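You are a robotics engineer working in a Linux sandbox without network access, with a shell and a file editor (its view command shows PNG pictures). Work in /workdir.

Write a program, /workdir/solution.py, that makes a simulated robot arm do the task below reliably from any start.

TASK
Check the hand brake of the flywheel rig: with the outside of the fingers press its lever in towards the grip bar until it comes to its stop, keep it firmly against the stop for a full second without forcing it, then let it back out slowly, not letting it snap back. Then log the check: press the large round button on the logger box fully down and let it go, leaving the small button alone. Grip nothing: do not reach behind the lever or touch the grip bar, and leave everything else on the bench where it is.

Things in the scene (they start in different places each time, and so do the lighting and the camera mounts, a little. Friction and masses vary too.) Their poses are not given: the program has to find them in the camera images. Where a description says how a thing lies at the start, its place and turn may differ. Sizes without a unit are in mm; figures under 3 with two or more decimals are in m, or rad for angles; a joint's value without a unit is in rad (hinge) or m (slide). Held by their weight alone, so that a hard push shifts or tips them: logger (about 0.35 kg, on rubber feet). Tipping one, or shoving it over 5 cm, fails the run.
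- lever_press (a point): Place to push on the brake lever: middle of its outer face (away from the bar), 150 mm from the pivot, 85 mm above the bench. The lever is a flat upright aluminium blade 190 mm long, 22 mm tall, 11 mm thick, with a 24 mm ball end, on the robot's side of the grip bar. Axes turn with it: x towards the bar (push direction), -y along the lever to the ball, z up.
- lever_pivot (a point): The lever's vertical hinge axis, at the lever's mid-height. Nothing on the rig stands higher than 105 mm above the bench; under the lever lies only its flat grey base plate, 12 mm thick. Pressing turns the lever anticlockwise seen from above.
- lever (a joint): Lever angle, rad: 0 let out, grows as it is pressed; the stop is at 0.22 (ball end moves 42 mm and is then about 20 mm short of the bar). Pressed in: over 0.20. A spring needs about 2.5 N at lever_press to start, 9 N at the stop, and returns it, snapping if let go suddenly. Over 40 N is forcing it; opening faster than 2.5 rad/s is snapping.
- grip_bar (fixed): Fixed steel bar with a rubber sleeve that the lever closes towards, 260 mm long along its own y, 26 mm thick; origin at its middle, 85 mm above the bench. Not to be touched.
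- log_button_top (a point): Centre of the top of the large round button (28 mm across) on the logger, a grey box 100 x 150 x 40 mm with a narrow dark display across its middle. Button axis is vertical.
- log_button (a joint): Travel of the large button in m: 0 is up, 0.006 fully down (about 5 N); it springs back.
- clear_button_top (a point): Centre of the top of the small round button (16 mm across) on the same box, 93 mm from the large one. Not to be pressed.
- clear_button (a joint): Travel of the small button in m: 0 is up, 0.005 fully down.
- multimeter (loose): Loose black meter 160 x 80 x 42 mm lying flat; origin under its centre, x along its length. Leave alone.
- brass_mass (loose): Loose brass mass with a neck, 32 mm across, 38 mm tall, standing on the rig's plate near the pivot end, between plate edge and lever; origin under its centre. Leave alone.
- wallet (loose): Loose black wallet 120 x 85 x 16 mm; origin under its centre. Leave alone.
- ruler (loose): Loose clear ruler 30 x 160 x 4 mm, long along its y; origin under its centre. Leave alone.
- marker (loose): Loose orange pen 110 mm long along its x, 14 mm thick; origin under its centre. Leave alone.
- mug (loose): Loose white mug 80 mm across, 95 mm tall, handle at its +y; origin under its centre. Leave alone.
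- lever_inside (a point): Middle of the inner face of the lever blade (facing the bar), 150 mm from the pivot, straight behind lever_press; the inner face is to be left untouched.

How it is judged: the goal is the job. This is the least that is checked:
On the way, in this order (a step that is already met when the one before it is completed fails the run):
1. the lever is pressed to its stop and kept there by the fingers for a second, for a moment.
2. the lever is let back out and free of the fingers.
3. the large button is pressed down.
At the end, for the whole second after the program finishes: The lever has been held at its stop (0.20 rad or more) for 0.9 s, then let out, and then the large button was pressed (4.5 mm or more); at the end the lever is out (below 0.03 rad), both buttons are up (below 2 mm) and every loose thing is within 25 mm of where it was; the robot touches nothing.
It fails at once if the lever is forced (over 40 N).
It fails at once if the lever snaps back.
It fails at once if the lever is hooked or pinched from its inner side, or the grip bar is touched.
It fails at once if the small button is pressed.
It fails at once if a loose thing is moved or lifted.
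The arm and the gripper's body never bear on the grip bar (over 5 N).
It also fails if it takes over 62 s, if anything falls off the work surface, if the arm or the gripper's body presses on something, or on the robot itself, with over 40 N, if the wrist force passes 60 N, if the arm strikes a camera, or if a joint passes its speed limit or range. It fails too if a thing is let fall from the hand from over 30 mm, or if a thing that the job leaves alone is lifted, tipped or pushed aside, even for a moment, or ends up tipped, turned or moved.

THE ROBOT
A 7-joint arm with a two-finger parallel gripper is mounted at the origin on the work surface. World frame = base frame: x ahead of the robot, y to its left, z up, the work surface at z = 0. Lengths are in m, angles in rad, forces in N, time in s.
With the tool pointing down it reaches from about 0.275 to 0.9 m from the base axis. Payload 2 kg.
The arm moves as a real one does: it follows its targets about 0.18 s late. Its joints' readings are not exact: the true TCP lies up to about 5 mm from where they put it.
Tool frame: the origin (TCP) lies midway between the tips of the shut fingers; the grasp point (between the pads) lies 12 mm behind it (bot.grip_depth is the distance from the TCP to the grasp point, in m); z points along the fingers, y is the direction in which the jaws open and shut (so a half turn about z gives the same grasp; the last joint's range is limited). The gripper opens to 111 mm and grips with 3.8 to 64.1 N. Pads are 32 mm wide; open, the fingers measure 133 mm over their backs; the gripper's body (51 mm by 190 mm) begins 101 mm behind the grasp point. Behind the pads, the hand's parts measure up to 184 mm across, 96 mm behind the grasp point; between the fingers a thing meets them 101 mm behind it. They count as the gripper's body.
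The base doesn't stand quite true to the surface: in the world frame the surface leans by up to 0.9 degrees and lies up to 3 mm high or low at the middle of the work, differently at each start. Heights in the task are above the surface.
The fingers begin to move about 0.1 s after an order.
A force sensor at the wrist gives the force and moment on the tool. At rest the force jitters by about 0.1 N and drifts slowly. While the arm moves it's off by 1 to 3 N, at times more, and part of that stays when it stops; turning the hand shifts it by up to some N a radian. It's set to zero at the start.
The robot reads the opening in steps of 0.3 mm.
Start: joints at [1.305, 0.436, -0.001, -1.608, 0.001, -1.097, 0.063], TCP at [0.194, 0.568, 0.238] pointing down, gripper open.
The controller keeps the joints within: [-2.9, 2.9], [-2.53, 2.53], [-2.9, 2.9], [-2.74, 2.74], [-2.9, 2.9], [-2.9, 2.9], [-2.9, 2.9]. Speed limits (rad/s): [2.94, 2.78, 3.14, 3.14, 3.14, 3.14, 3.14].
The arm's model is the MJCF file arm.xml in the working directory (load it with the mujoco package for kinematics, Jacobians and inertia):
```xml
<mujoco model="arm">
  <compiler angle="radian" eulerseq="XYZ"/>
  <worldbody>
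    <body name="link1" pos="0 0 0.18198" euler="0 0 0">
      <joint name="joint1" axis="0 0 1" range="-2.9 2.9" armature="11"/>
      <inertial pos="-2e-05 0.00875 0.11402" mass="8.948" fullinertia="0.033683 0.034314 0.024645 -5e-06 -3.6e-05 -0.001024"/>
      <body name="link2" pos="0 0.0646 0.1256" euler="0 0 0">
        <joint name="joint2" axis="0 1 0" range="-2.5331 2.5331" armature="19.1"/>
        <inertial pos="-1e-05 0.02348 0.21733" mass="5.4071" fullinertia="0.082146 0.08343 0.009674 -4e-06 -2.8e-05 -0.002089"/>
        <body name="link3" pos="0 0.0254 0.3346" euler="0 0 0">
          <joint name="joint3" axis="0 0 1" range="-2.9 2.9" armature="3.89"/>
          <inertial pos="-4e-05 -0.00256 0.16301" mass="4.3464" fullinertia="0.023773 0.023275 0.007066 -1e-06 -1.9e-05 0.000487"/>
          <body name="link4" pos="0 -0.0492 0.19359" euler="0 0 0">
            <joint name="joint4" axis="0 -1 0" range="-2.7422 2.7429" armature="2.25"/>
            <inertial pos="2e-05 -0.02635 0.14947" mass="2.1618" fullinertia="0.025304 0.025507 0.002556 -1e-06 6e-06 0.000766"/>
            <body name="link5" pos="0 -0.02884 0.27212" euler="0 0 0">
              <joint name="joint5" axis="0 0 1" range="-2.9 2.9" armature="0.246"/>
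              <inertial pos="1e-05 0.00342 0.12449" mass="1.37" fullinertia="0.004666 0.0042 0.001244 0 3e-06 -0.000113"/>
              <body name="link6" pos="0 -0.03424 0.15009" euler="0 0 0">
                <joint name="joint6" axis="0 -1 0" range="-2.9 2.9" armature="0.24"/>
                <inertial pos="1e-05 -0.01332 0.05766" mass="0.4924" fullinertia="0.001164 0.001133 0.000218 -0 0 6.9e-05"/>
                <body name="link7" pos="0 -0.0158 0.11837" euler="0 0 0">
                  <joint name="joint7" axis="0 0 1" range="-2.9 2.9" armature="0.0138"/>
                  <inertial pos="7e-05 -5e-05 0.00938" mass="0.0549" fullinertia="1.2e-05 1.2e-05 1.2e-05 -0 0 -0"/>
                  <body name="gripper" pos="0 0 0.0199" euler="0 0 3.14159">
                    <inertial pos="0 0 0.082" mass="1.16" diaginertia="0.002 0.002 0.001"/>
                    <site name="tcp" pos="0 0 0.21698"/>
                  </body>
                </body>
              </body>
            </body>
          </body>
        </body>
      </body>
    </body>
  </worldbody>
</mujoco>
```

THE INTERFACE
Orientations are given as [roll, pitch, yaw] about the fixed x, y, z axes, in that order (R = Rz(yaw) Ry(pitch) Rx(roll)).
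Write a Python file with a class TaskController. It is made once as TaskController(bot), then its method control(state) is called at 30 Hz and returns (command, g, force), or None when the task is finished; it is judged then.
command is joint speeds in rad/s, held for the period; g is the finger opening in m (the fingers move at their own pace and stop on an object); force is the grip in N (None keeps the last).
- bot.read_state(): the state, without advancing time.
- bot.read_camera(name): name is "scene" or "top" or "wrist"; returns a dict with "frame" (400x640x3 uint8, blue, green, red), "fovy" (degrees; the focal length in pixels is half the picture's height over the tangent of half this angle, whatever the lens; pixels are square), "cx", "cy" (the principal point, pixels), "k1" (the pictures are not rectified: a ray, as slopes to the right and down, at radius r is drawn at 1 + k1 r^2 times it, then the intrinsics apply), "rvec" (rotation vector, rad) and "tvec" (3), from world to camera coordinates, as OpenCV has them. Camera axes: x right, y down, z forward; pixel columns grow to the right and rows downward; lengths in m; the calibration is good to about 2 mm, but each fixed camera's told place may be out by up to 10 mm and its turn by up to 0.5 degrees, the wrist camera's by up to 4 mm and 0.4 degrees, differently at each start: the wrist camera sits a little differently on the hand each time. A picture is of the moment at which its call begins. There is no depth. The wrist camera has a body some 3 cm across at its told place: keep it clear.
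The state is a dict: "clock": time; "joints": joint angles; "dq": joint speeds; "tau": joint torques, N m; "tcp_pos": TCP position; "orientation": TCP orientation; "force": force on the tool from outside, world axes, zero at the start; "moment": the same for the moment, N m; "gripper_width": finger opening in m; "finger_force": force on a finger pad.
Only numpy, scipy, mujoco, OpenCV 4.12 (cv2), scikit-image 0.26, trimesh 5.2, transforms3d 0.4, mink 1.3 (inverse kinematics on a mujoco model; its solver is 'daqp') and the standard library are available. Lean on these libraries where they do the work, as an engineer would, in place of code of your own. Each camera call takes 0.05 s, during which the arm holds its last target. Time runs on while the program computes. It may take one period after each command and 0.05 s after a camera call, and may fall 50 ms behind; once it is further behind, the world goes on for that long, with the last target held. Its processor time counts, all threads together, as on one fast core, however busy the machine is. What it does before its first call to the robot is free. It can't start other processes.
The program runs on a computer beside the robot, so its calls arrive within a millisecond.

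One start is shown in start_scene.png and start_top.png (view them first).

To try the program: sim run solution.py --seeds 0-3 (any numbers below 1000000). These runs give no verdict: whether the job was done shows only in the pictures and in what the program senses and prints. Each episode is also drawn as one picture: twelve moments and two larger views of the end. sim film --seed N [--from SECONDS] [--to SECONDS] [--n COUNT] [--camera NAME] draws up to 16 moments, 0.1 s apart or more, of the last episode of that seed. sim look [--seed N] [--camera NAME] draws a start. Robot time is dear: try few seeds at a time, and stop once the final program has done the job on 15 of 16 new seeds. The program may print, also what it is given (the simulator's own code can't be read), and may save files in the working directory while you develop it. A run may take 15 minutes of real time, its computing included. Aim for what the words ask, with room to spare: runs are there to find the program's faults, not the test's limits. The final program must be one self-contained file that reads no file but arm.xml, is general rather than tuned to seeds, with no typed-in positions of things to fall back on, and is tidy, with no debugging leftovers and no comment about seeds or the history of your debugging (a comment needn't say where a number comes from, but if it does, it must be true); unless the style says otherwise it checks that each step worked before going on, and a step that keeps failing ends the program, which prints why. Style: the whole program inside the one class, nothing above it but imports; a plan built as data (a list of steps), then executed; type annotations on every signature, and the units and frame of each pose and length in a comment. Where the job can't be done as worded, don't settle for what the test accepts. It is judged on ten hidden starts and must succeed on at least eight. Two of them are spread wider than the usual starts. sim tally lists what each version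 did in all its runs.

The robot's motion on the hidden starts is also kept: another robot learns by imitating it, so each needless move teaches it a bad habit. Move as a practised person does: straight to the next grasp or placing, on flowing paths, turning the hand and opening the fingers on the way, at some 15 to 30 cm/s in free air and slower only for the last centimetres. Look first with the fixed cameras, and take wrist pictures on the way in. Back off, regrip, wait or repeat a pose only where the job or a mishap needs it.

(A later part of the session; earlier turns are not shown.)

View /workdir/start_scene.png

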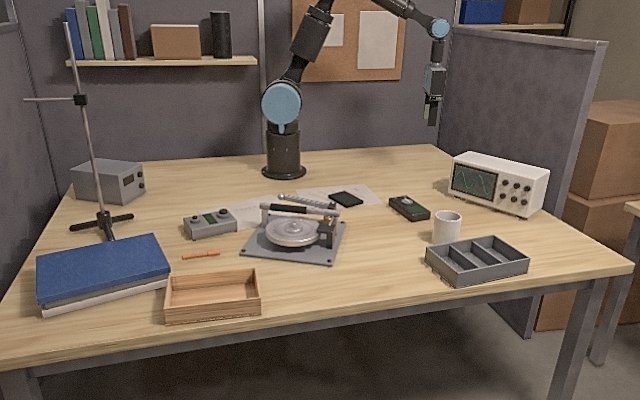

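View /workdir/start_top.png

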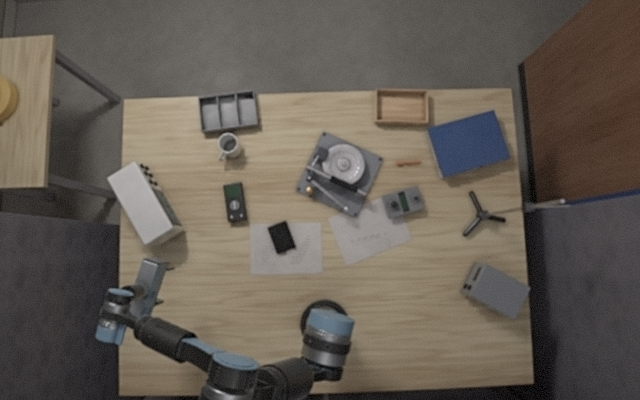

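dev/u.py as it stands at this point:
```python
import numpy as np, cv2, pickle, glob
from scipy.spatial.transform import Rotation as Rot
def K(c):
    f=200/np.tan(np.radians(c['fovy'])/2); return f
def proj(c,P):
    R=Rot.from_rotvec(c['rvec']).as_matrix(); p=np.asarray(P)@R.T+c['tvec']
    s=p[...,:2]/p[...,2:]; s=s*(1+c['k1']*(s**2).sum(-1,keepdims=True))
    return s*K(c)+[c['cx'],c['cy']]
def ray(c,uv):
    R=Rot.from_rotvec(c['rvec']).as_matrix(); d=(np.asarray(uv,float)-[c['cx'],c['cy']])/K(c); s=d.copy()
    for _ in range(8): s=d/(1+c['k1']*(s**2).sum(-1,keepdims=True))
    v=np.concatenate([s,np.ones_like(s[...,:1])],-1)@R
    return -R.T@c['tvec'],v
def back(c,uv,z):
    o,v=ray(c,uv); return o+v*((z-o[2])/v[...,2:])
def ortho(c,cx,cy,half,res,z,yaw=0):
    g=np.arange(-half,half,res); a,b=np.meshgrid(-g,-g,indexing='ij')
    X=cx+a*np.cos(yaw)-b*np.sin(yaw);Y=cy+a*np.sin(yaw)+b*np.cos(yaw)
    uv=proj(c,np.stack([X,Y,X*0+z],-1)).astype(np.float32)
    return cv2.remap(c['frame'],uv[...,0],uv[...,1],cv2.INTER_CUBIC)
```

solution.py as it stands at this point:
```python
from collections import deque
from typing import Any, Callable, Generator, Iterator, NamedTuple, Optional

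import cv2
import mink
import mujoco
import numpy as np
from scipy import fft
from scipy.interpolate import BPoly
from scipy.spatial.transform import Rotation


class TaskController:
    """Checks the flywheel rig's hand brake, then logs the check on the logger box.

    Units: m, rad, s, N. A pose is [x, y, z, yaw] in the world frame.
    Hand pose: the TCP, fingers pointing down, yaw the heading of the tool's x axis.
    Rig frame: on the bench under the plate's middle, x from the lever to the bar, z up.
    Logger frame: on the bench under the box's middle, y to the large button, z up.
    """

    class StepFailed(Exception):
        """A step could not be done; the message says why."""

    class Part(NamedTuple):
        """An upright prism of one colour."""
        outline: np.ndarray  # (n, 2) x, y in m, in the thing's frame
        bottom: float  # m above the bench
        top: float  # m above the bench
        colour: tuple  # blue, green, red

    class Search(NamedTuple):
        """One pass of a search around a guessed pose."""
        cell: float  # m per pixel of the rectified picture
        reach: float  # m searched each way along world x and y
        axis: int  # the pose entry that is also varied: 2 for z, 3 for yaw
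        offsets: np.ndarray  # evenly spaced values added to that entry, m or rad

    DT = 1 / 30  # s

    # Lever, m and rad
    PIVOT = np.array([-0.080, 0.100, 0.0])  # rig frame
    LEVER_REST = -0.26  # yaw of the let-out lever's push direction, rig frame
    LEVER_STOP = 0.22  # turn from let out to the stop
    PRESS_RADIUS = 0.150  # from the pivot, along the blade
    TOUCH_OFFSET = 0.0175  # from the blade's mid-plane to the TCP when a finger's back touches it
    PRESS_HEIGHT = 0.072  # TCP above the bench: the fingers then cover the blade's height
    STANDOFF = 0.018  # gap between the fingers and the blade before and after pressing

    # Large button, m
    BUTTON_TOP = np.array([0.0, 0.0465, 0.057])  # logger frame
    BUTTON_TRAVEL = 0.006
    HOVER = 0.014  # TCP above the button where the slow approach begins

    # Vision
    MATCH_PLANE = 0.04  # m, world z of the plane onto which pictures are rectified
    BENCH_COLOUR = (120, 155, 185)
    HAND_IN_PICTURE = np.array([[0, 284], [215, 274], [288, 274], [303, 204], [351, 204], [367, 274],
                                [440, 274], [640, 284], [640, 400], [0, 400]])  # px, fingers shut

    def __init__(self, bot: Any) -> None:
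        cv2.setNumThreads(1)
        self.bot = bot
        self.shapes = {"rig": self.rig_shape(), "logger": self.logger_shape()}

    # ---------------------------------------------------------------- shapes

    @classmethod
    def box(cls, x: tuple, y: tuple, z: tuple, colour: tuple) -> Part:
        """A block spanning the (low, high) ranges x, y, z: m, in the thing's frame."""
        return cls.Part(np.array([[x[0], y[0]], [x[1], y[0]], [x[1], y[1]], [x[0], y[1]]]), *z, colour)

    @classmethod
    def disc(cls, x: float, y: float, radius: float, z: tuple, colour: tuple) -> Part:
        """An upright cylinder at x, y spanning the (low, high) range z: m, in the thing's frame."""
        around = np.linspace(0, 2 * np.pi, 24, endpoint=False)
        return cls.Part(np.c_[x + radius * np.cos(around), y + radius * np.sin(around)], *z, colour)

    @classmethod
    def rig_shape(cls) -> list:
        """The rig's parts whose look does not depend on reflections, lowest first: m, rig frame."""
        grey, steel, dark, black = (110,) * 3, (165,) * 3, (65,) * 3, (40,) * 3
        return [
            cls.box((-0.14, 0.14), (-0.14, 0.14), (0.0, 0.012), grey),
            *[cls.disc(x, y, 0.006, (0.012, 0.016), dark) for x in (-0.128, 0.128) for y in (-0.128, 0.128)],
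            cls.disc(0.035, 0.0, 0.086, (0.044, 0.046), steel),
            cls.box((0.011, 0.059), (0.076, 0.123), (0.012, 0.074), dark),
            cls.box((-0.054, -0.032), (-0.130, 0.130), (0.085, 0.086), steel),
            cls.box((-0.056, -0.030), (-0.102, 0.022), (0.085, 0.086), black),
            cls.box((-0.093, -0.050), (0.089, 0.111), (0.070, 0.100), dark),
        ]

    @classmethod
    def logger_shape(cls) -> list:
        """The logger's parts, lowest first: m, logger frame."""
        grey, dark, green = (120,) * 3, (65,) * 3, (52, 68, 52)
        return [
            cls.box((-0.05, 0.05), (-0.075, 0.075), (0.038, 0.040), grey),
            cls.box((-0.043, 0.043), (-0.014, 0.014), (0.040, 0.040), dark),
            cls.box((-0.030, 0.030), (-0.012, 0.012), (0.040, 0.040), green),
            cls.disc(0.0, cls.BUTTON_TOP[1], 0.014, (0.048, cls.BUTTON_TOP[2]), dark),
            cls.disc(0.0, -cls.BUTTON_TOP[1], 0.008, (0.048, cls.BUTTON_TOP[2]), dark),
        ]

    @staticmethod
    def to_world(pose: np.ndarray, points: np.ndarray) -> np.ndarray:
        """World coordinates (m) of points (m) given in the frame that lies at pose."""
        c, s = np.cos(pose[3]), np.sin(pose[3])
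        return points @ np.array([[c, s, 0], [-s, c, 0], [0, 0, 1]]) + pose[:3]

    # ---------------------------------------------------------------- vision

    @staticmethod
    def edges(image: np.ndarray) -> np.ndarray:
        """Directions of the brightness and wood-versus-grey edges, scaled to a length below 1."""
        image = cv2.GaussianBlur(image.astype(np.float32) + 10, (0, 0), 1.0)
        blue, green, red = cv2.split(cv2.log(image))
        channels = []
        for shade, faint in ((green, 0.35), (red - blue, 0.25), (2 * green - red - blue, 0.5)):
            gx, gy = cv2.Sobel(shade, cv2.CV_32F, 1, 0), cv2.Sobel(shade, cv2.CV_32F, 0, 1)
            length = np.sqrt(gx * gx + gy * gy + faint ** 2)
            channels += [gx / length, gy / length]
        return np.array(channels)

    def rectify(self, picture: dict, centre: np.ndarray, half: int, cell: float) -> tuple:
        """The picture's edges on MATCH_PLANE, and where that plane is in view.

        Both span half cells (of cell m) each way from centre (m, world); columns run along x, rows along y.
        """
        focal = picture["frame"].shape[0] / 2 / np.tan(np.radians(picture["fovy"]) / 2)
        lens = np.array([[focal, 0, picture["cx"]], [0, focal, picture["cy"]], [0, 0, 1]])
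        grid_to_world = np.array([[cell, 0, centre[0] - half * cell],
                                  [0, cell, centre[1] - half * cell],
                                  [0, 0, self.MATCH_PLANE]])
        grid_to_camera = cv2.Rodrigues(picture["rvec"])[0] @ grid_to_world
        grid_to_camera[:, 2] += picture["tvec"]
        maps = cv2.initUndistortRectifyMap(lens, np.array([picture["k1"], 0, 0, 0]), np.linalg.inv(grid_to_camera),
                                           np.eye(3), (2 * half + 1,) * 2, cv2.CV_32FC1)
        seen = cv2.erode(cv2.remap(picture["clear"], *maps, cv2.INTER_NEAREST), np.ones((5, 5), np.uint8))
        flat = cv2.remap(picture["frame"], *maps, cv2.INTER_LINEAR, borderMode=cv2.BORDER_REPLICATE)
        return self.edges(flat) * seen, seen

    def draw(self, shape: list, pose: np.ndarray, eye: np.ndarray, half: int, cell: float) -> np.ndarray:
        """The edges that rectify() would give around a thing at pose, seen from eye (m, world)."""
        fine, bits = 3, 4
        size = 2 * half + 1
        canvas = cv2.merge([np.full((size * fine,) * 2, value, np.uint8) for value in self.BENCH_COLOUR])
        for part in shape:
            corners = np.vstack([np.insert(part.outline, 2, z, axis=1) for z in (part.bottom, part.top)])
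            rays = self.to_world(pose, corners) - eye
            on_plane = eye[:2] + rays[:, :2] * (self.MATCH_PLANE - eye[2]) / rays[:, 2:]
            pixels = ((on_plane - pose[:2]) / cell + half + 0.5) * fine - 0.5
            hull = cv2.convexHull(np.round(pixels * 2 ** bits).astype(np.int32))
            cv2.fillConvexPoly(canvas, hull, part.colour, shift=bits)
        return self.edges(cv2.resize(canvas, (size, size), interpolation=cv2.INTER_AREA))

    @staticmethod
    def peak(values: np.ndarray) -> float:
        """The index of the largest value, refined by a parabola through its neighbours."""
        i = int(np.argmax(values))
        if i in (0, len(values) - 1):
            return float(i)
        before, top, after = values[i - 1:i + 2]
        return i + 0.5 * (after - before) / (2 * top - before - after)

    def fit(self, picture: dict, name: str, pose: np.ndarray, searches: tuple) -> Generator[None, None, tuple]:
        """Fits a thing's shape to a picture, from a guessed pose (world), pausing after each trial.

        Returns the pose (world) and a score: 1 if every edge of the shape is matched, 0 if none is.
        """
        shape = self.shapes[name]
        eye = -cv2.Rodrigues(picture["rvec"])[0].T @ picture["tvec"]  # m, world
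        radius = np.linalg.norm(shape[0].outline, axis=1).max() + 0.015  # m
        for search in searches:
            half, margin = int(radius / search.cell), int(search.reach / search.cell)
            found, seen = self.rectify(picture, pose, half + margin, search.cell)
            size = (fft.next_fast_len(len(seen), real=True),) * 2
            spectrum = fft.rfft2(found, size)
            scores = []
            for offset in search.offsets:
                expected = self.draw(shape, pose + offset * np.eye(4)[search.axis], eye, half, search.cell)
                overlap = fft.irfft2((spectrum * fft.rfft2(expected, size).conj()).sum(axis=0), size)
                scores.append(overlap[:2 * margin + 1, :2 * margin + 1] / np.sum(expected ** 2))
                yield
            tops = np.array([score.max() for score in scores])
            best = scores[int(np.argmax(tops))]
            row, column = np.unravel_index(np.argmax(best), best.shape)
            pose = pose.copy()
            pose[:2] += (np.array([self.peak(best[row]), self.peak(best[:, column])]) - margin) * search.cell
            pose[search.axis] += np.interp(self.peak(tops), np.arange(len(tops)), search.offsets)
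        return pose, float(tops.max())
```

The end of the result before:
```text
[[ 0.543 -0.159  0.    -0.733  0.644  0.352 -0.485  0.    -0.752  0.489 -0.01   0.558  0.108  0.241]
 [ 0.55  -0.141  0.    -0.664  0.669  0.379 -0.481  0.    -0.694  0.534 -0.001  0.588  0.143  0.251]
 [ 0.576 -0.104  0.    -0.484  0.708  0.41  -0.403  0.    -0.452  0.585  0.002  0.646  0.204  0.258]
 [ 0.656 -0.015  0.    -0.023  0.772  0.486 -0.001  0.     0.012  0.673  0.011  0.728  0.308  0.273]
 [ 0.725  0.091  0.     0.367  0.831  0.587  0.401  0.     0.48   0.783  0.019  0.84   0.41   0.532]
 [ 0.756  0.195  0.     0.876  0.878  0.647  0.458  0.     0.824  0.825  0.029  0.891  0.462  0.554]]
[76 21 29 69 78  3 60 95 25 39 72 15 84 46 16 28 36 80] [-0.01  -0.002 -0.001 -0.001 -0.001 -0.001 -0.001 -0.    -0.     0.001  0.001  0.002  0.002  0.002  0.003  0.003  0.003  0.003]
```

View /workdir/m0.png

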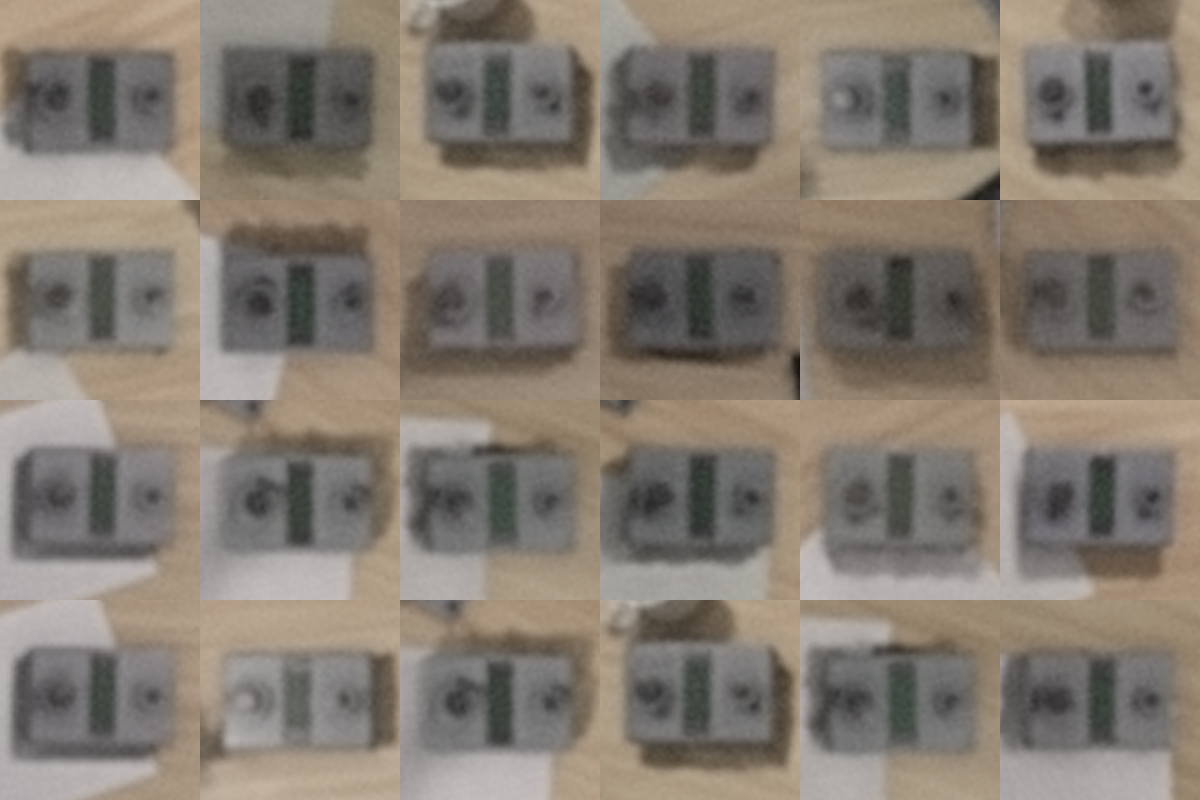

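```bash
cd /workdir; python - <<'E'
s=open('solution.py').read()
head_old=s[s.index("    def __init__"):s.index("    # ---------------------------------------------------------------- shapes")]
head='''    def __init__(self, bot: Any) -> None:
        cv2.setNumThreads(1)
        self.bot = bot
        self.shapes = {"rig": self.rig_shape(), "logger": self.logger_shape()}
        self.poses: dict = {}  # name -> pose, world

        model = mujoco.MjModel.from_xml_path("arm.xml")
        self.arm = mink.Configuration(model)  # holds the joint targets
        self.tcp_task = mink.FrameTask("tcp", "site", position_cost=1.0, orientation_cost=1.0)
        self.posture_task = mink.PostureTask(model, cost=np.array([0, 0, 0.02, 0, 0.02, 0, 0]))
        self.posture_task.set_target(np.zeros(model.nq))
        self.limits = [mink.ConfigurationLimit(model),
                       mink.VelocityLimit(model, {model.joint(i).name: self.JOINT_SPEED for i in range(model.njnt)})]

        self.state: dict = {}
        self.hand = np.zeros(4)  # commanded hand pose, world
        self.forces: deque = deque(maxlen=6)  # latest wrist forces, N, world axes
        self.free_force = np.zeros(3)  # wrist force with nothing touched, N, world axes
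        self.turn = 0.0  # rad, how far the hand is commanded round the pivot; 0 touches the let-out lever
        self.hand_side = 0.0  # rad, the hand's yaw relative to the push direction

        self.plan = [
            self.Step("find the rig", self.find, ("rig",)),
            self.Step("find the logger", self.find, ("logger",)),
            self.Step("go to the lever", self.go_to_lever, ()),
            self.Step("press the lever to its stop", self.press_lever, ()),
            self.Step("hold the lever", self.hold_lever, ()),
            self.Step("let the lever out", self.release_lever, ()),
            self.Step("go to the large button", self.go_to_button, ()),
            self.Step("press the large button", self.press_button, ()),
            self.Step("let the button go", self.release_button, ()),
        ]
        self.program = self.execute()

    # ---------------------------------------------------------------- execution

    def control(self, state: dict) -> Optional[tuple]:
        """Returns (joint speeds in rad/s, finger opening in m, grip in N), or None when finished."""
        self.state = state
        self.forces.append(state["force"])
        hand = next(self.program, None)
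        if hand is None:
            return None
        self.hand = hand
        self.tcp_task.set_target(mink.SE3.from_rotation_and_translation(
            mink.SO3.from_rpy_radians(np.pi, 0.0, hand[3]), hand[:3]))
        speeds = mink.solve_ik(self.arm, [self.tcp_task, self.posture_task], self.DT, "daqp",
                               damping=1e-6, limits=self.limits)
        self.arm.integrate_inplace(speeds, self.DT)
        return speeds, 0.0, self.GRIP

    def execute(self) -> Motion:
        """Runs the plan; a step that fails ends it."""
        self.arm.update(self.state["joints"])
        self.hand = np.append(self.state["tcp_pos"], self.state["orientation"][2])
        for step in self.plan:
            try:
                yield from step.action(*step.arguments)
            except self.StepFailed as reason:
                print(f"Stopped: could not {step.name}: {reason}.")
                return
        print("Brake checked and logged.")

'''
s=s.replace(head_old,head)
s=s.replace('''    DT = 1 / 30  # s
''','''    class Step(NamedTuple):
        """One entry of the plan."""
        name: str
        action: Callable
        arguments: tuple

    Motion = Iterator[np.ndarray]  # one hand pose (world) per control period

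    # Arm
    DT = 1 / 30  # s
    LAG = 0.18  # s
    JOINT_SPEED = 2.2  # rad/s
    GRIP = 30.0  # N, keeps the empty fingers shut
    CRUISE = 0.28  # m/s
    SPEED_UP, SLOW_DOWN = 0.7, 0.35  # m/s^2
    ARCH = 0.22  # m, world z of the control points over which free moves arch
''')
s=s.replace("from scipy.spatial.transform import Rotation\n","")
s=s.replace('''found, seen = self.rectify''','found = self.rectify').replace("len(seen)","found.shape[1]").replace("self.edges(flat) * seen, seen","self.edges(flat) * seen")
s=s.replace('''cell: float) -> tuple:
        """The picture's edges on MATCH_PLANE, and where that plane is in view.

        Both span half''','''cell: float) -> np.ndarray:
        """The picture's edges on MATCH_PLANE, zero where that plane is out of view.

        They span half''')
s=s.replace("Directions of the brightness and wood-versus-grey edges,","Directions of the edges in brightness, woodiness and greenness,")
s+='''
    def look(self, camera: str) -> dict:
        """A picture, with "clear" marking the pixels that the hand does not hide."""
        picture = dict(self.bot.read_camera(camera))
        picture["clear"] = np.ones(picture["frame"].shape[:2], np.uint8)
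        if camera == "wrist":
            cv2.fillPoly(picture["clear"], [self.HAND_IN_PICTURE], 0)
        return picture

    def large_button_evidence(self, picture: dict, pose: np.ndarray) -> float:
        return 1.0

    def refine(self, name: str) -> Generator[None, None, bool]:
        """Corrects a thing's pose from a wrist picture; returns whether the picture was conclusive."""
        picture = self.look("wrist")
        pose, score = yield from self.fit(picture, name, self.poses[name], self.CLOSE_SEARCH[name])
        if score < self.MIN_CLOSE_SCORE:
            return False
        self.poses[name] = pose
        return True

    # ---------------------------------------------------------------- free motion

    def travel(self, name: str, goal_at: Callable[[np.ndarray], np.ndarray], end_speed: float) -> Motion:
        """Arches over the bench and comes down, at end_speed (m/s), on a goal that belongs to a thing.

        goal_at maps the thing's pose to the hand pose (both world). The thing is looked at on the way,
        and the hand stays above everything until a wrist picture has confirmed where the thing is.
        """
        start, goal = self.hand, goal_at(self.poses[name])
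        shift = np.zeros(4)  # rate at which the goal is being corrected, m/s and rad/s
        marks = np.linspace(0, 1, 101)
        progress = speed = 0.0
        looking, confirmed, looks = None, False, 0
        while progress < 1:
            near = np.linalg.norm((self.state["tcp_pos"] - goal[:3])[:2]) < self.LOOK_RANGE[name]
            if not confirmed and looking is None and near and progress > 0.5:
                if looks == self.MAX_LOOKS:
                    raise self.StepFailed(f"the wrist camera does not recognise the {name}")
                looking, looks = self.refine(name), looks + 1
            if looking is not None:
                try:
                    for _ in range(self.TRIALS_PER_PERIOD):
                        next(looking)
                except StopIteration as done:
                    looking, confirmed = None, done.value

            error = goal_at(self.poses[name]) - goal
            shift += (self.CORRECTION_RATE ** 2 * error - 2 * self.CORRECTION_RATE * shift) * self.DT
            goal = goal + shift * self.DT

            points = np.array([start, start, start, goal, goal, goal])
            points[1:5, 2] = (start[2] + self.ARCH) / 2, self.ARCH, self.ARCH, (goal[2] + self.ARCH) / 2
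            points[2, 3] = goal[3]
            path = BPoly(points[:, None], [0, 1])
            strides = np.diff(path(marks), axis=0) * [1, 1, 1, self.TURN_LENGTH]
            length = np.append(0, np.cumsum(np.linalg.norm(strides, axis=1)))  # m along the path

            aimed = confirmed and np.linalg.norm(error[:2]) < 0.015
            done_length, open_length = np.interp([progress, 1.0 if aimed else self.GATE], marks, length)
            braking = np.sqrt(end_speed ** 2 + 2 * self.SLOW_DOWN * (length[-1] - done_length))
            gate_braking = np.inf if aimed else np.sqrt(4 * self.SPEED_UP * max(open_length - done_length, 0))
            speed = min(self.CRUISE, speed + self.SPEED_UP * self.DT, braking, gate_braking)
            progress = np.interp(done_length + speed * self.DT, length, marks)
            yield path(progress)

    # ---------------------------------------------------------------- steps

    def find(self, name: str) -> Motion:
        """Locates a thing in the top camera's picture, anywhere in front of the robot."""
        for _ in range(self.MAX_LOOKS):
            fitting = self.fit(self.look("top"), name, self.SEARCH_CENTRE, self.WIDE_SEARCH[name])
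            try:
                while True:
                    next(fitting)
            except StopIteration as done:
                self.poses[name], score = done.value
            if score > self.MIN_WIDE_SCORE:
                return
            yield self.hand
        raise self.StepFailed(f"nothing in the top picture looks like it (score {score:.2f})")

    def hand_at_lever(self, rig: np.ndarray, turn: float) -> np.ndarray:
        """The hand pose (world) with a finger's back flat on the lever turned in by turn (rad)."""
        lever = np.append(self.to_world(rig, self.PIVOT), rig[3] + self.LEVER_REST + turn)
        tcp = self.to_world(lever, np.array([-self.TOUCH_OFFSET, -self.PRESS_RADIUS, self.PRESS_HEIGHT]))
        return np.append(tcp, lever[3] + self.hand_side)

    def swing(self, speed: float) -> np.ndarray:
        """The next hand pose (world) round the pivot at speed (m/s, positive towards the bar)."""
        self.turn += speed * self.DT / self.PRESS_RADIUS
        return self.hand_at_lever(self.poses["rig"], self.turn)

    def lever_force(self) -> float:
        """The force (N) with which the fingers push the lever towards the bar."""
        heading = self.hand[3] - self.hand_side
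        return float((self.free_force - self.state["force"])[:2] @ [np.cos(heading), np.sin(heading)])

    def go_to_lever(self) -> Motion:
        """Brings the shut fingers down beside the lever's outer face, their backs towards it."""
        pressed = self.hand_at_lever(self.poses["rig"], self.LEVER_STOP)
        wrist_angle = pressed[3] + np.pi / 2 - np.arctan2(pressed[1], pressed[0])
        self.hand_side = np.pi / 2 if wrist_angle < 2.75 else -np.pi / 2
        self.turn = -self.STANDOFF / self.PRESS_RADIUS
        yield from self.travel("rig", lambda rig: self.hand_at_lever(rig, self.turn), 0.03)

    def press_lever(self) -> Motion:
        for _ in range(8):
            yield self.swing(0.04)
        self.free_force = np.mean(self.forces, axis=0)
        while self.lever_force() < 13 and self.turn < 0.3:
            yield self.swing(0.04 if self.turn < 0.16 else 0.006)

    def hold_lever(self) -> Motion:
        for _ in range(40):
            yield self.swing(0)

    def release_lever(self) -> Motion:
        while self.turn > -0.12:
            yield self.swing(-0.035)

    def go_to_button(self) -> Motion:
        """Brings the fingertips over the large button, turned just enough to see it on the way."""
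        way = self.to_world(self.poses["logger"], self.BUTTON_TOP) - self.hand[:3]
        heading = np.arctan2(way[1], way[0])
        yaw = np.clip(self.hand[3], heading - 1.5, heading + 1.5)
        above = self.BUTTON_TOP + [0, 0, self.HOVER]
        yield from self.travel("logger", lambda logger: np.append(self.to_world(logger, above), yaw), 0.02)

    def press_button(self) -> Motion:
        for _ in range(12):
            yield self.hand - [0, 0, 0.012 * self.DT, 0]
        self.free_force = np.mean(self.forces, axis=0)
        while self.state["force"][2] - self.free_force[2] < 8 and self.hand[2] > 0.035:
            yield self.hand - [0, 0, 0.006 * self.DT, 0]
        for _ in range(12):
            yield self.hand

    def release_button(self) -> Motion:
        for i in range(25):
            yield self.hand + [0, 0, 0.005 * i * self.DT, 0]
'''
s=s.replace('''    BENCH_COLOUR =''','''    SEARCH_CENTRE = np.array([0.55, 0.0, 0.0, 0.0])  # pose, world: the middle of the arm's reach ahead
    WIDE_SEARCH = {
        "rig": (Search(0.008, 0.45, 3, np.linspace(-1.5, 1.5, 19)), Search(0.004, 0.02, 3, np.linspace(-0.12, 0.12, 5))),
        "logger": (Search(0.005, 0.6, 3, np.linspace(-1.47, 1.47, 16)), Search(0.003, 0.015, 3, np.linspace(-0.16, 0.16, 5))),
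    }
    CLOSE_SEARCH = {
        "rig": (Search(0.005, 0.045, 3, np.linspace(-0.08, 0.08, 5)), Search(0.003, 0.009, 2, np.linspace(-0.016, 0.016, 5)),
                Search(0.003, 0.006, 3, np.linspace(-0.025, 0.025, 3))),
        "logger": (Search(0.003, 0.045, 3, np.linspace(-0.12, 0.12, 5)), Search(0.0015, 0.009, 2, np.linspace(-0.016, 0.016, 5)),
                   Search(0.0015, 0.005, 3, np.linspace(-0.03, 0.03, 3))),
    }
    MIN_WIDE_SCORE, MIN_CLOSE_SCORE = 0.4, 0.3
    LOOK_RANGE = {"rig": 0.20, "logger": 0.16}  # m from the goal, horizontally
    MAX_LOOKS = 4
    TRIALS_PER_PERIOD = 3
    CORRECTION_RATE = 9.0  # 1/s
    TURN_LENGTH = 0.17  # m of path that count as much as 1 rad of turn
    GATE = 0.82
    BENCH_COLOUR =''')
open('solution.py','w').write(s)
E
cat > dev/wrap.py <<'E'

import pickle, time
_Base=TaskController
class TaskController(_Base):
    def __init__(s,bot):
        s.log=[];s.pics=[];s.fits=[];s.cur=''
        super().__init__(bot)
        def w(st):
            def a(*x):
                s.cur=st.name; yield from st.action(*x)
            return st._replace(action=a)
        s.plan[:]=[w(st) for st in s.plan]
    def fit(s,pic,name,pose,se):
        t=s.state['clock'];r=yield from super().fit(pic,name,pose,se)
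        s.fits.append((pic,name,pose,r,t));print(f"{t:.2f}-{s.state['clock']:.2f}",name,r[0].round(4),round(r[1],2));return r
    def control(s,st):
        t0=time.process_time();r=super().control(st)
        s.log.append(dict(st,hand=s.hand.copy(),step=s.cur,turn=s.turn,free=s.free_force.copy(),side=s.hand_side,cpu=time.process_time()-t0))
        if r is None:
            key='%.3f_%.3f'%tuple(s.poses['rig'][:2])
            print('key',key);pickle.dump((s.log,s.fits,s.poses,s.bot.read_camera('wrist')),open(f'dev/d/run_{time.time():.0f}_{key}.pkl','wb'))
        return r
E
cat > dev/go.sh <<'E'
cd /workdir; cat solution.py dev/wrap.py > dev/logged.py; sim run dev/logged.py --seeds $1
E
cat > dev/show.py <<'E'
from u import *
import sys
log,fits,poses,last=pickle.load(open(sorted(glob.glob('d/run*'))[int(sys.argv[1])],'rb'))
piv=poses['rig'][:2]+Rot.from_euler('z',poses['rig'][3]).apply([-.08,.1,0])[:2]
for i,l in enumerate(log):
    F=l['force']-l['free']
    if 'go to' in l['step']:
        if i%4==0 or l['cpu']>.03: print(f"{l['clock']:.2f} {l['step'][:14]}",l['hand'].round(3),'v %.3f'%(np.linalg.norm(l['tcp_pos']-log[i-1]['tcp_pos'])/(l['clock']-log[i-1]['clock'])),l['force'].round(1),'cpu %.3f'%l['cpu'])
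    elif 'lever' in l['step']:
        h=l['hand'][3]-l['side'];d=l['tcp_pos'][:2]-piv;a=np.arctan2(d[1],d[0])-np.arctan2(-.15,-.0175)-poses['rig'][3]+.26
        if i%2==0: print(f"{l['clock']:.2f} {l['step'][:10]} cmd {l['turn']*150:.1f} act {a*150:.1f} f {-F[:2]@[np.cos(h),np.sin(h)]:.1f} side {F[:2]@[-np.sin(h),np.cos(h)]:.1f} z {F[2]:.1f} w {l['gripper_width']:.4f}")
    elif i%2==0: print(f"{l['clock']:.2f} {l['step'][:10]} cmd {(l['hand'][2]-poses['logger'][2])*1e3:.1f} act {(l['tcp_pos'][2]-poses['logger'][2])*1e3:.1f}",F.round(1))
E
bash dev/go.sh 3; cd dev; python show.py -1
```

```text
seed 3: ran (18.15 s)
  peaks (forces smoothed over 0.04 s; joint_speed as a share of its limit): {'wrist_N': 20.98, 'joint_speed': 0.22}
  printed:
    0.00-0.00 rig [0.6621 0.0102 0.     0.201 ] 0.76
    0.00-0.00 logger [0.5773 0.3261 0.     0.5045] 0.62
    2.27-2.45 rig [0.6597 0.0242 0.005  0.2137] 0.45
    11.82-12.00 logger [0.5809 0.3431 0.0049 0.5363] 0.62
    Brake checked and logged.
    key 0.660_0.024
seed 3 drawn, picture: /workdir/pics/film_6_3.png
1 run
0.00 go to the leve [0.194 0.568 0.237 1.241] v -0.026 [0. 0. 0.] cpu 0.402
0.23 go to the leve [0.198 0.56  0.233 1.257] v 0.006 [-0.   0.2  0.1] cpu 0.002
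0.37 go to the leve [0.209 0.539 0.23  1.275] v 0.074 [-0.6  1.  -0.5] cpu 0.000
0.50 go to the leve [0.225 0.509 0.227 1.294] v 0.165 [-1.2 -0.2  0.1] cpu 0.003
0.63 go to the leve [0.243 0.476 0.224 1.309] v 0.244 [-0.2  0.5  1. ] cpu 0.003
0.77 go to the leve [0.26  0.443 0.222 1.321] v 0.274 [-0.5 -0.  -0.9] cpu 0.002
0.90 go to the leve [0.277 0.41  0.22  1.331] v 0.279 [ 0.3  1.2 -0.7] cpu 0.000
1.03 go to the leve [0.294 0.377 0.217 1.34 ] v 0.279 [-0.5  0.9 -1.1] cpu 0.003
1.17 go to the leve [0.312 0.344 0.214 1.347] v 0.279 [ 0.1  0.7 -0.3] cpu 0.000
1.30 go to the leve [0.329 0.311 0.211 1.354] v 0.280 [-0.2 -0.4 -0.2] cpu 0.002
1.43 go to the leve [0.346 0.278 0.208 1.36 ] v 0.280 [0.6 0.4 0.7] cpu 0.000
1.57 go to the leve [0.364 0.245 0.204 1.366] v 0.279 [-0.3 -0.9  0.1] cpu 0.001
1.70 go to the leve [0.381 0.212 0.2   1.37 ] v 0.280 [0.5 0.2 1.1] cpu 0.001
1.83 go to the leve [0.398 0.18  0.196 1.375] v 0.280 [-0.1 -1.3  0. ] cpu 0.000
1.97 go to the leve [0.415 0.147 0.191 1.378] v 0.278 [ 0.2 -0.6 -0.2] cpu 0.002
2.10 go to the leve [0.432 0.114 0.185 1.382] v 0.281 [-0.9  0.1  0.4] cpu 0.000
2.23 go to the leve [0.449 0.082 0.178 1.385] v 0.280 [ 0.3 -0.6  0.3] cpu 0.000
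2.42 go to the leve [0.466 0.05  0.169 1.387] v 0.213 [-0.4 -0.8  1.3] cpu 0.032
2.55 go to the leve [0.482 0.022 0.159 1.395] v 0.235 [-1.2  0.   0.4] cpu 0.003
2.68 go to the leve [ 0.498 -0.004  0.146  1.4  ] v 0.252 [ 0.2  0.1 -0.8] cpu 0.001
2.82 go to the leve [ 0.51  -0.025  0.129  1.403] v 0.250 [0.  0.1 0.1] cpu 0.000
2.95 go to the leve [ 0.516 -0.037  0.109  1.404] v 0.226 [-0.3 -0.8 -0.4] cpu 0.001
3.08 go to the leve [ 0.518 -0.04   0.091  1.404] v 0.185 [-1.2 -0.7 -0.6] cpu 0.000
3.22 go to the leve [ 0.518 -0.04   0.08   1.404] v 0.140 [ 0.2 -1.1 -0.1] cpu 0.002
3.35 press the  cmd -15.3 act -18.6 f 0.2 side -0.2 z -0.9 w 0.0003
3.42 press the  cmd -12.7 act -18.6 f 0.6 side 0.2 z -0.6 w 0.0003
3.48 press the  cmd -10.0 act -18.1 f 0.5 side 0.3 z -0.5 w 0.0003
3.55 press the  cmd -7.3 act -16.2 f 1.1 side 0.7 z -0.2 w 0.0003
3.62 press the  cmd -4.7 act -12.7 f -0.6 side -0.2 z 0.1 w 0.0003
3.68 press the  cmd -2.0 act -9.3 f -0.7 side -0.1 z 0.6 w 0.0003
3.75 press the  cmd 0.7 act -6.6 f -0.3 side -0.1 z 0.5 w 0.0003
3.82 press the  cmd 3.3 act -4.1 f -1.2 side -0.0 z 0.4 w 0.0003
3.88 press the  cmd 6.0 act -1.6 f -0.3 side -0.0 z 0.2 w 0.0003
3.95 press the  cmd 8.7 act 0.9 f -0.5 side -0.2 z 0.4 w 0.0003
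4.02 press the  cmd 11.3 act 3.5 f 0.6 side -0.4 z 1.1 w 0.0003
4.08 press the  cmd 14.0 act 5.1 f 2.5 side 0.2 z 2.7 w 0.0003
4.15 press the  cmd 16.7 act 7.6 f 2.5 side -0.7 z 2.8 w 0.0003
4.22 press the  cmd 19.3 act 10.4 f 2.6 side -1.0 z 3.6 w 0.0003
4.28 press the  cmd 22.0 act 13.1 f 3.6 side -1.2 z 4.3 w 0.0003
4.35 press the  cmd 24.7 act 15.8 f 4.6 side -1.9 z 4.2 w 0.0003
4.42 press the  cmd 25.1 act 18.5 f 4.9 side -1.4 z 4.9 w 0.0003
4.48 press the  cmd 25.5 act 20.9 f 5.3 side -1.0 z 5.6 w 0.0003
4.55 press the  cmd 25.9 act 22.6 f 5.5 side -0.7 z 5.9 w 0.0003
4.62 press the  cmd 26.3 act 23.4 f 5.9 side -1.0 z 5.8 w 0.0003
4.68 press the  cmd 26.7 act 24.0 f 5.9 side -1.2 z 5.6 w 0.0003
4.75 press the  cmd 27.1 act 24.4 f 6.1 side -1.5 z 4.7 w 0.0003
4.82 press the  cmd 27.5 act 24.7 f 6.4 side -1.5 z 4.6 w 0.0003
4.88 press the  cmd 27.9 act 25.1 f 6.4 side -1.5 z 4.7 w 0.0003
4.95 press the  cmd 28.3 act 25.5 f 6.7 side -1.6 z 4.8 w 0.0003
5.02 press the  cmd 28.7 act 25.9 f 6.4 side -1.7 z 4.8 w 0.0003
5.08 press the  cmd 29.1 act 26.2 f 6.4 side -1.9 z 5.0 w 0.0003
5.15 press the  cmd 29.5 act 26.6 f 6.5 side -1.5 z 5.1 w 0.0003
5.22 press the  cmd 29.9 act 27.0 f 6.8 side -1.6 z 5.2 w 0.0003
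5.28 press the  cmd 30.3 act 27.4 f 6.7 side -1.3 z 5.0 w 0.0003
5.35 press the  cmd 30.7 act 27.7 f 6.6 side -1.1 z 5.5 w 0.0003
5.42 press the  cmd 31.1 act 28.1 f 6.9 side -1.0 z 5.7 w 0.0003
5.48 press the  cmd 31.5 act 28.5 f 6.9 side -0.9 z 5.8 w 0.0003
5.55 press the  cmd 31.9 act 28.8 f 6.8 side -0.8 z 5.7 w 0.0003
5.62 press the  cmd 32.3 act 29.2 f 6.9 side -0.5 z 6.0 w 0.0003
5.68 press the  cmd 32.7 act 29.6 f 7.1 side -0.2 z 6.3 w 0.0003
5.75 press the  cmd 33.1 act 29.9 f 6.9 side 0.1 z 6.5 w 0.0003
5.82 press the  cmd 33.5 act 30.3 f 7.0 side 0.1 z 6.5 w 0.0003
5.88 press the  cmd 33.9 act 30.7 f 7.3 side 0.8 z 6.5 w 0.0003
5.95 press the  cmd 34.3 act 31.0 f 7.2 side 0.8 z 6.8 w 0.0003
6.02 press the  cmd 34.7 act 31.4 f 7.4 side 1.1 z 6.7 w 0.0003
6.08 press the  cmd 35.1 act 31.7 f 7.4 side 1.4 z 6.9 w 0.0003
6.15 press the  cmd 35.5 act 32.1 f 7.5 side 1.7 z 7.1 w 0.0003
6.22 press the  cmd 35.9 act 32.4 f 7.7 side 2.1 z 7.5 w 0.0003
6.28 press the  cmd 36.3 act 32.8 f 7.5 side 2.5 z 7.6 w 0.0003
6.35 press the  cmd 36.7 act 33.1 f 7.5 side 3.1 z 7.6 w 0.0003
6.42 press the  cmd 37.1 act 33.5 f 7.5 side 2.9 z 7.0 w 0.0003
6.48 press the  cmd 37.5 act 33.8 f 7.7 side 2.6 z 7.3 w 0.0003
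6.55 press the  cmd 37.9 act 34.1 f 7.8 side 2.8 z 7.1 w 0.0003
6.62 press the  cmd 38.3 act 34.5 f 7.7 side 3.1 z 7.4 w 0.0003
6.68 press the  cmd 38.7 act 34.8 f 7.9 side 3.4 z 7.2 w 0.0003
6.75 press the  cmd 39.1 act 35.1 f 7.7 side 3.3 z 7.4 w 0.0003
6.82 press the  cmd 39.5 act 35.5 f 8.1 side 2.6 z 7.4 w 0.0003
6.88 press the  cmd 39.9 act 35.9 f 8.2 side 2.5 z 7.1 w 0.0003
6.95 press the  cmd 40.3 act 36.0 f 9.3 side 2.3 z 8.5 w 0.0003
7.02 press the  cmd 40.7 act 36.0 f 10.1 side 2.0 z 9.4 w 0.0003
7.08 press the  cmd 41.1 act 36.0 f 10.9 side 1.9 z 10.2 w 0.0003
7.15 press the  cmd 41.5 act 36.1 f 11.7 side 1.7 z 10.8 w 0.0003
7.22 press the  cmd 41.9 act 36.1 f 12.6 side 1.5 z 11.7 w 0.0003
7.28 hold the l cmd 42.1 act 36.1 f 13.4 side 1.3 z 12.6 w 0.0003
7.35 hold the l cmd 42.1 act 36.1 f 14.4 side 1.3 z 13.4 w 0.0003
7.42 hold the l cmd 42.1 act 36.2 f 14.8 side 1.7 z 14.2 w 0.0003
7.48 hold the l cmd 42.1 act 36.2 f 15.0 side 2.1 z 14.7 w 0.0003
7.55 hold the l cmd 42.1 act 36.2 f 15.0 side 2.0 z 14.4 w 0.0003
7.62 hold the l cmd 42.1 act 36.2 f 15.1 side 1.9 z 14.4 w 0.0003
7.68 hold the l cmd 42.1 act 36.1 f 15.2 side 2.0 z 14.5 w 0.0003
7.75 hold the l cmd 42.1 act 36.2 f 15.1 side 1.8 z 14.4 w 0.0003
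7.82 hold the l cmd 42.1 act 36.2 f 15.1 side 1.8 z 14.4 w 0.0003
7.88 hold the l cmd 42.1 act 36.1 f 15.1 side 1.8 z 14.5 w 0.0003
7.95 hold the l cmd 42.1 act 36.2 f 15.2 side 1.8 z 14.4 w 0.0003
8.02 hold the l cmd 42.1 act 36.2 f 15.2 side 1.8 z 14.4 w 0.0003
8.08 hold the l cmd 42.1 act 36.2 f 15.1 side 1.7 z 14.3 w 0.0003
8.15 hold the l cmd 42.1 act 36.2 f 15.1 side 1.8 z 14.3 w 0.0003
8.22 hold the l cmd 42.1 act 36.2 f 15.1 side 1.8 z 14.4 w 0.0003
8.28 hold the l cmd 42.1 act 36.1 f 15.1 side 1.9 z 14.4 w 0.0003
8.35 hold the l cmd 42.1 act 36.2 f 15.1 side 1.8 z 14.3 w 0.0003
8.42 hold the l cmd 42.1 act 36.2 f 15.2 side 1.8 z 14.3 w 0.0003
8.48 hold the l cmd 42.1 act 36.2 f 15.1 side 1.8 z 14.3 w 0.0003
8.55 hold the l cmd 42.1 act 36.2 f 15.2 side 1.7 z 14.3 w 0.0003
8.62 let the le cmd 40.9 act 36.1 f 15.2 side 1.9 z 14.3 w 0.0003
8.68 let the le cmd 38.6 act 36.2 f 15.2 side 1.6 z 14.3 w 0.0003
8.75 let the le cmd 36.2 act 36.1 f 14.0 side 1.8 z 14.7 w 0.0003
8.82 let the le cmd 33.9 act 35.9 f 10.8 side 0.9 z 10.6 w 0.0003
8.88 let the le cmd 31.6 act 35.6 f 7.9 side 0.3 z 7.8 w 0.0003
8.95 let the le cmd 29.2 act 34.0 f 7.6 side -1.3 z 7.4 w 0.0003
9.02 let the le cmd 26.9 act 31.9 f 7.1 side -2.5 z 4.7 w 0.0003
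9.08 let the le cmd 24.6 act 29.6 f 6.7 side -2.5 z 3.8 w 0.0003
9.15 let the le cmd 22.2 act 27.4 f 6.1 side -2.8 z 3.3 w 0.0003
9.22 let the le cmd 19.9 act 25.2 f 6.2 side -1.8 z 2.8 w 0.0003
9.28 let the le cmd 17.6 act 23.0 f 5.8 side -1.8 z 2.2 w 0.0003
9.35 let the le cmd 15.2 act 20.8 f 5.5 side -1.1 z 1.5 w 0.0003
9.42 let the le cmd 12.9 act 18.6 f 5.3 side 0.5 z 0.9 w 0.0003
9.48 let the le cmd 10.6 act 16.4 f 4.3 side 0.9 z 0.7 w 0.0003
9.55 let the le cmd 8.2 act 14.4 f 3.8 side 1.7 z -1.0 w 0.0003
9.62 let the le cmd 5.9 act 12.4 f 3.6 side 1.4 z -2.4 w 0.0003
9.68 let the le cmd 3.6 act 10.4 f 3.1 side 0.2 z -2.2 w 0.0003
9.75 let the le cmd 1.2 act 8.4 f 2.3 side -0.2 z -2.1 w 0.0003
9.82 let the le cmd -1.1 act 6.4 f 2.1 side -0.6 z -1.9 w 0.0003
9.88 let the le cmd -3.4 act 4.4 f 1.6 side -1.1 z -1.4 w 0.0003
9.95 let the le cmd -5.8 act 2.9 f -0.2 side -0.3 z 0.4 w 0.0003
10.02 let the le cmd -8.1 act 1.4 f -0.6 side 0.0 z -0.2 w 0.0003
10.08 let the le cmd -10.4 act -1.4 f -0.8 side 0.1 z -0.1 w 0.0003
10.15 let the le cmd -12.8 act -4.3 f -0.4 side -0.2 z 0.0 w 0.0003
10.22 let the le cmd -15.1 act -7.1 f -0.5 side -0.4 z 0.2 w 0.0003
10.28 let the le cmd -17.4 act -9.7 f -0.7 side -0.9 z 0.4 w 0.0003
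10.42 go to the larg [ 0.518 -0.04   0.082  1.4  ] v 0.036 [-0.6 -0.3 -0.7] cpu 0.002
10.55 go to the larg [ 0.518 -0.039  0.099  1.4  ] v 0.034 [-0.2  0.2 -0.6] cpu 0.003
10.68 go to the larg [ 0.519 -0.03   0.127  1.4  ] v 0.114 [-0.9 -0.4 -1.7] cpu 0.000
10.82 go to the larg [ 0.521 -0.004  0.153  1.4  ] v 0.207 [-0.6 -0.1 -0.3] cpu 0.000
10.95 go to the larg [0.524 0.029 0.169 1.4  ] v 0.266 [ 0.1 -0.6  0.1] cpu 0.000
11.08 go to the larg [0.527 0.065 0.179 1.4  ] v 0.279 [-0.4  0.4 -0.7] cpu 0.000
11.22 go to the larg [0.531 0.102 0.185 1.4  ] v 0.279 [-0.4  0.1  1.3] cpu 0.001
11.35 go to the larg [0.534 0.139 0.188 1.4  ] v 0.282 [-0.1  0.3  0.6] cpu 0.001
11.48 go to the larg [0.537 0.176 0.188 1.4  ] v 0.281 [-1.1  0.3 -0.5] cpu 0.000
11.62 go to the larg [0.541 0.213 0.185 1.4  ] v 0.279 [ 0.3  0.2 -0.4] cpu 0.000
11.75 go to the larg [0.544 0.25  0.18  1.4  ] v 0.280 [ 0.4  0.2 -0.8] cpu 0.000
11.82 go to the larg [0.546 0.268 0.176 1.4  ] v 0.280 [-0.5 -0.1 -1.2] cpu 0.032
11.93 go to the larg [0.547 0.286 0.171 1.4  ] v 0.243 [ 1.3  1.4 -0. ] cpu 0.024
11.97 go to the larg [0.548 0.295 0.168 1.4  ] v 0.213 [-0.1  1.1 -1. ] cpu 0.035
12.07 go to the larg [0.551 0.325 0.157 1.4  ] v 0.220 [-0.5 -0.9 -0.3] cpu 0.000
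12.20 go to the larg [0.554 0.357 0.139 1.4  ] v 0.295 [-0.4 -0.6  0.8] cpu 0.000
12.33 go to the larg [0.556 0.375 0.117 1.4  ] v 0.289 [-0.   0.2  0.8] cpu 0.000
12.47 go to the larg [0.557 0.381 0.097 1.4  ] v 0.223 [-0.4  0.9 -0.5] cpu 0.000
12.60 go to the larg [0.557 0.383 0.083 1.4  ] v 0.165 [-0.2  0.5 -0.4] cpu 0.000
12.73 go to the larg [0.557 0.383 0.076 1.4  ] v 0.110 [ 0.4  0.8 -0.7] cpu 0.000
12.80 press the  cmd 70.5 act 81.0 [ 0.6 -0.5 -0.1]
12.87 press the  cmd 69.7 act 76.5 [ 0.5 -0.3 -0.4]
12.93 press the  cmd 68.9 act 73.9 [ 0.8  0.  -0.3]
13.00 press the  cmd 68.1 act 72.5 [ 0.6 -0.3 -0. ]
13.07 press the  cmd 67.3 act 71.7 [ 0.5 -0.2  0.2]
13.13 press the  cmd 66.5 act 70.9 [ 0.5 -0.3  0.5]
13.20 press the  cmd 65.9 act 69.9 [-0.1  0.1 -0. ]
13.27 press the  cmd 65.5 act 68.8 [-0.2 -0.2 -0.3]
13.33 press the  cmd 65.1 act 67.7 [-0.2 -0.1  0.2]
13.40 press the  cmd 64.7 act 66.8 [-0.1 -0.1  0. ]
13.47 press the  cmd 64.3 act 66.2 [ 0.2 -0.  -0.1]
13.53 press the  cmd 63.9 act 65.8 [-0.1 -0.1 -0.3]
13.60 press the  cmd 63.5 act 65.4 [ 0.  -0.1 -0.4]
13.67 press the  cmd 63.1 act 65.0 [ 0.  0. -0.]
13.73 press the  cmd 62.7 act 64.5 [ 0.  -0.1  0. ]
13.80 press the  cmd 62.3 act 64.1 [-0.2 -0.1  0.1]
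13.87 press the  cmd 61.9 act 63.7 [-0.1 -0.2 -0.1]
13.93 press the  cmd 61.5 act 63.3 [-0.1 -0.  -0. ]
14.00 press the  cmd 61.1 act 62.8 [-0.2  0.1  0.1]
14.07 press the  cmd 60.7 act 62.4 [-0.3  0.1  0.1]
14.13 press the  cmd 60.3 act 62.0 [-0.2  0.1 -0. ]
14.20 press the  cmd 59.9 act 61.6 [-0.1  0.1 -0.3]
14.27 press the  cmd 59.5 act 61.2 [-0.2  0.2 -0.1]
14.33 press the  cmd 59.1 act 60.8 [-0.   0.1  0.1]
14.40 press the  cmd 58.7 act 60.4 [ 0.  -0.1 -0.1]
14.47 press the  cmd 58.3 act 60.0 [0.  0.  0.1]
14.53 press the  cmd 57.9 act 59.7 [-0.4 -0.1  1.4]
14.60 press the  cmd 57.5 act 59.4 [-0.6 -0.3  1.6]
14.67 press the  cmd 57.1 act 59.0 [-0.4 -0.3  1.7]
14.73 press the  cmd 56.7 act 58.6 [-0.6 -0.1  2.2]
14.80 press the  cmd 56.3 act 58.2 [-0.7 -0.1  2.3]
14.87 press the  cmd 55.9 act 57.8 [-0.9 -0.1  2.5]
14.93 press the  cmd 55.5 act 57.4 [-1.   0.1  2.8]
15.00 press the  cmd 55.1 act 57.0 [-0.9  0.2  2.9]
15.07 press the  cmd 54.7 act 56.6 [-1.  -0.1  3.1]
15.13 press the  cmd 54.3 act 56.2 [-0.9  0.2  3.5]
15.20 press the  cmd 53.9 act 55.8 [-0.8  0.   3.8]
15.27 press the  cmd 53.5 act 55.4 [-0.9 -0.   4. ]
15.33 press the  cmd 53.1 act 55.0 [-0.8  0.1  4. ]
15.40 press the  cmd 52.7 act 54.6 [-0.8  0.2  4.3]
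15.47 press the  cmd 52.3 act 54.2 [-0.7  0.1  4.6]
15.53 press the  cmd 51.9 act 53.8 [-1.4  0.5  6.8]
15.60 press the  cmd 51.9 act 53.7 [-2.   0.3 11.6]
15.67 press the  cmd 51.9 act 53.6 [-2.4  0.  12.5]
15.73 press the  cmd 51.9 act 53.6 [-2.7 -0.2 13.1]
15.80 press the  cmd 51.9 act 53.6 [-2.9 -0.2 13.7]
15.87 press the  cmd 51.9 act 53.6 [-2.9 -0.2 13.7]
15.93 press the  cmd 51.9 act 53.6 [-3.1 -0.2 13.8]
16.00 let the bu cmd 52.1 act 53.6 [-2.9 -0.3 13.7]
16.07 let the bu cmd 52.9 act 53.6 [-3.  -0.2 13.7]
16.13 let the bu cmd 54.4 act 53.6 [-2.9 -0.3 13.8]
16.20 let the bu cmd 56.6 act 53.6 [-3.  -0.3 13.7]
16.27 let the bu cmd 59.4 act 53.7 [-1.6  0.5 12.2]
16.33 let the bu cmd 62.9 act 54.1 [0.6 1.1 4.3]
16.40 let the bu cmd 67.1 act 55.4 [0.6 1.5 3.6]
16.47 let the bu cmd 71.9 act 58.0 [1.4 2.1 1.7]
16.53 let the bu cmd 77.4 act 61.7 [-0.  -0.1 -0.5]
16.60 let the bu cmd 83.6 act 66.0 [-0.5  0.2 -0.3]
16.67 let the bu cmd 90.4 act 71.4 [-0.2 -0.4  0.1]
16.73 let the bu cmd 97.9 act 77.5 [ 0.4 -0.3 -0.3]
16.80 let the bu cmd 101.9 act 84.1 [ 0.4  0.3 -0.8]
```

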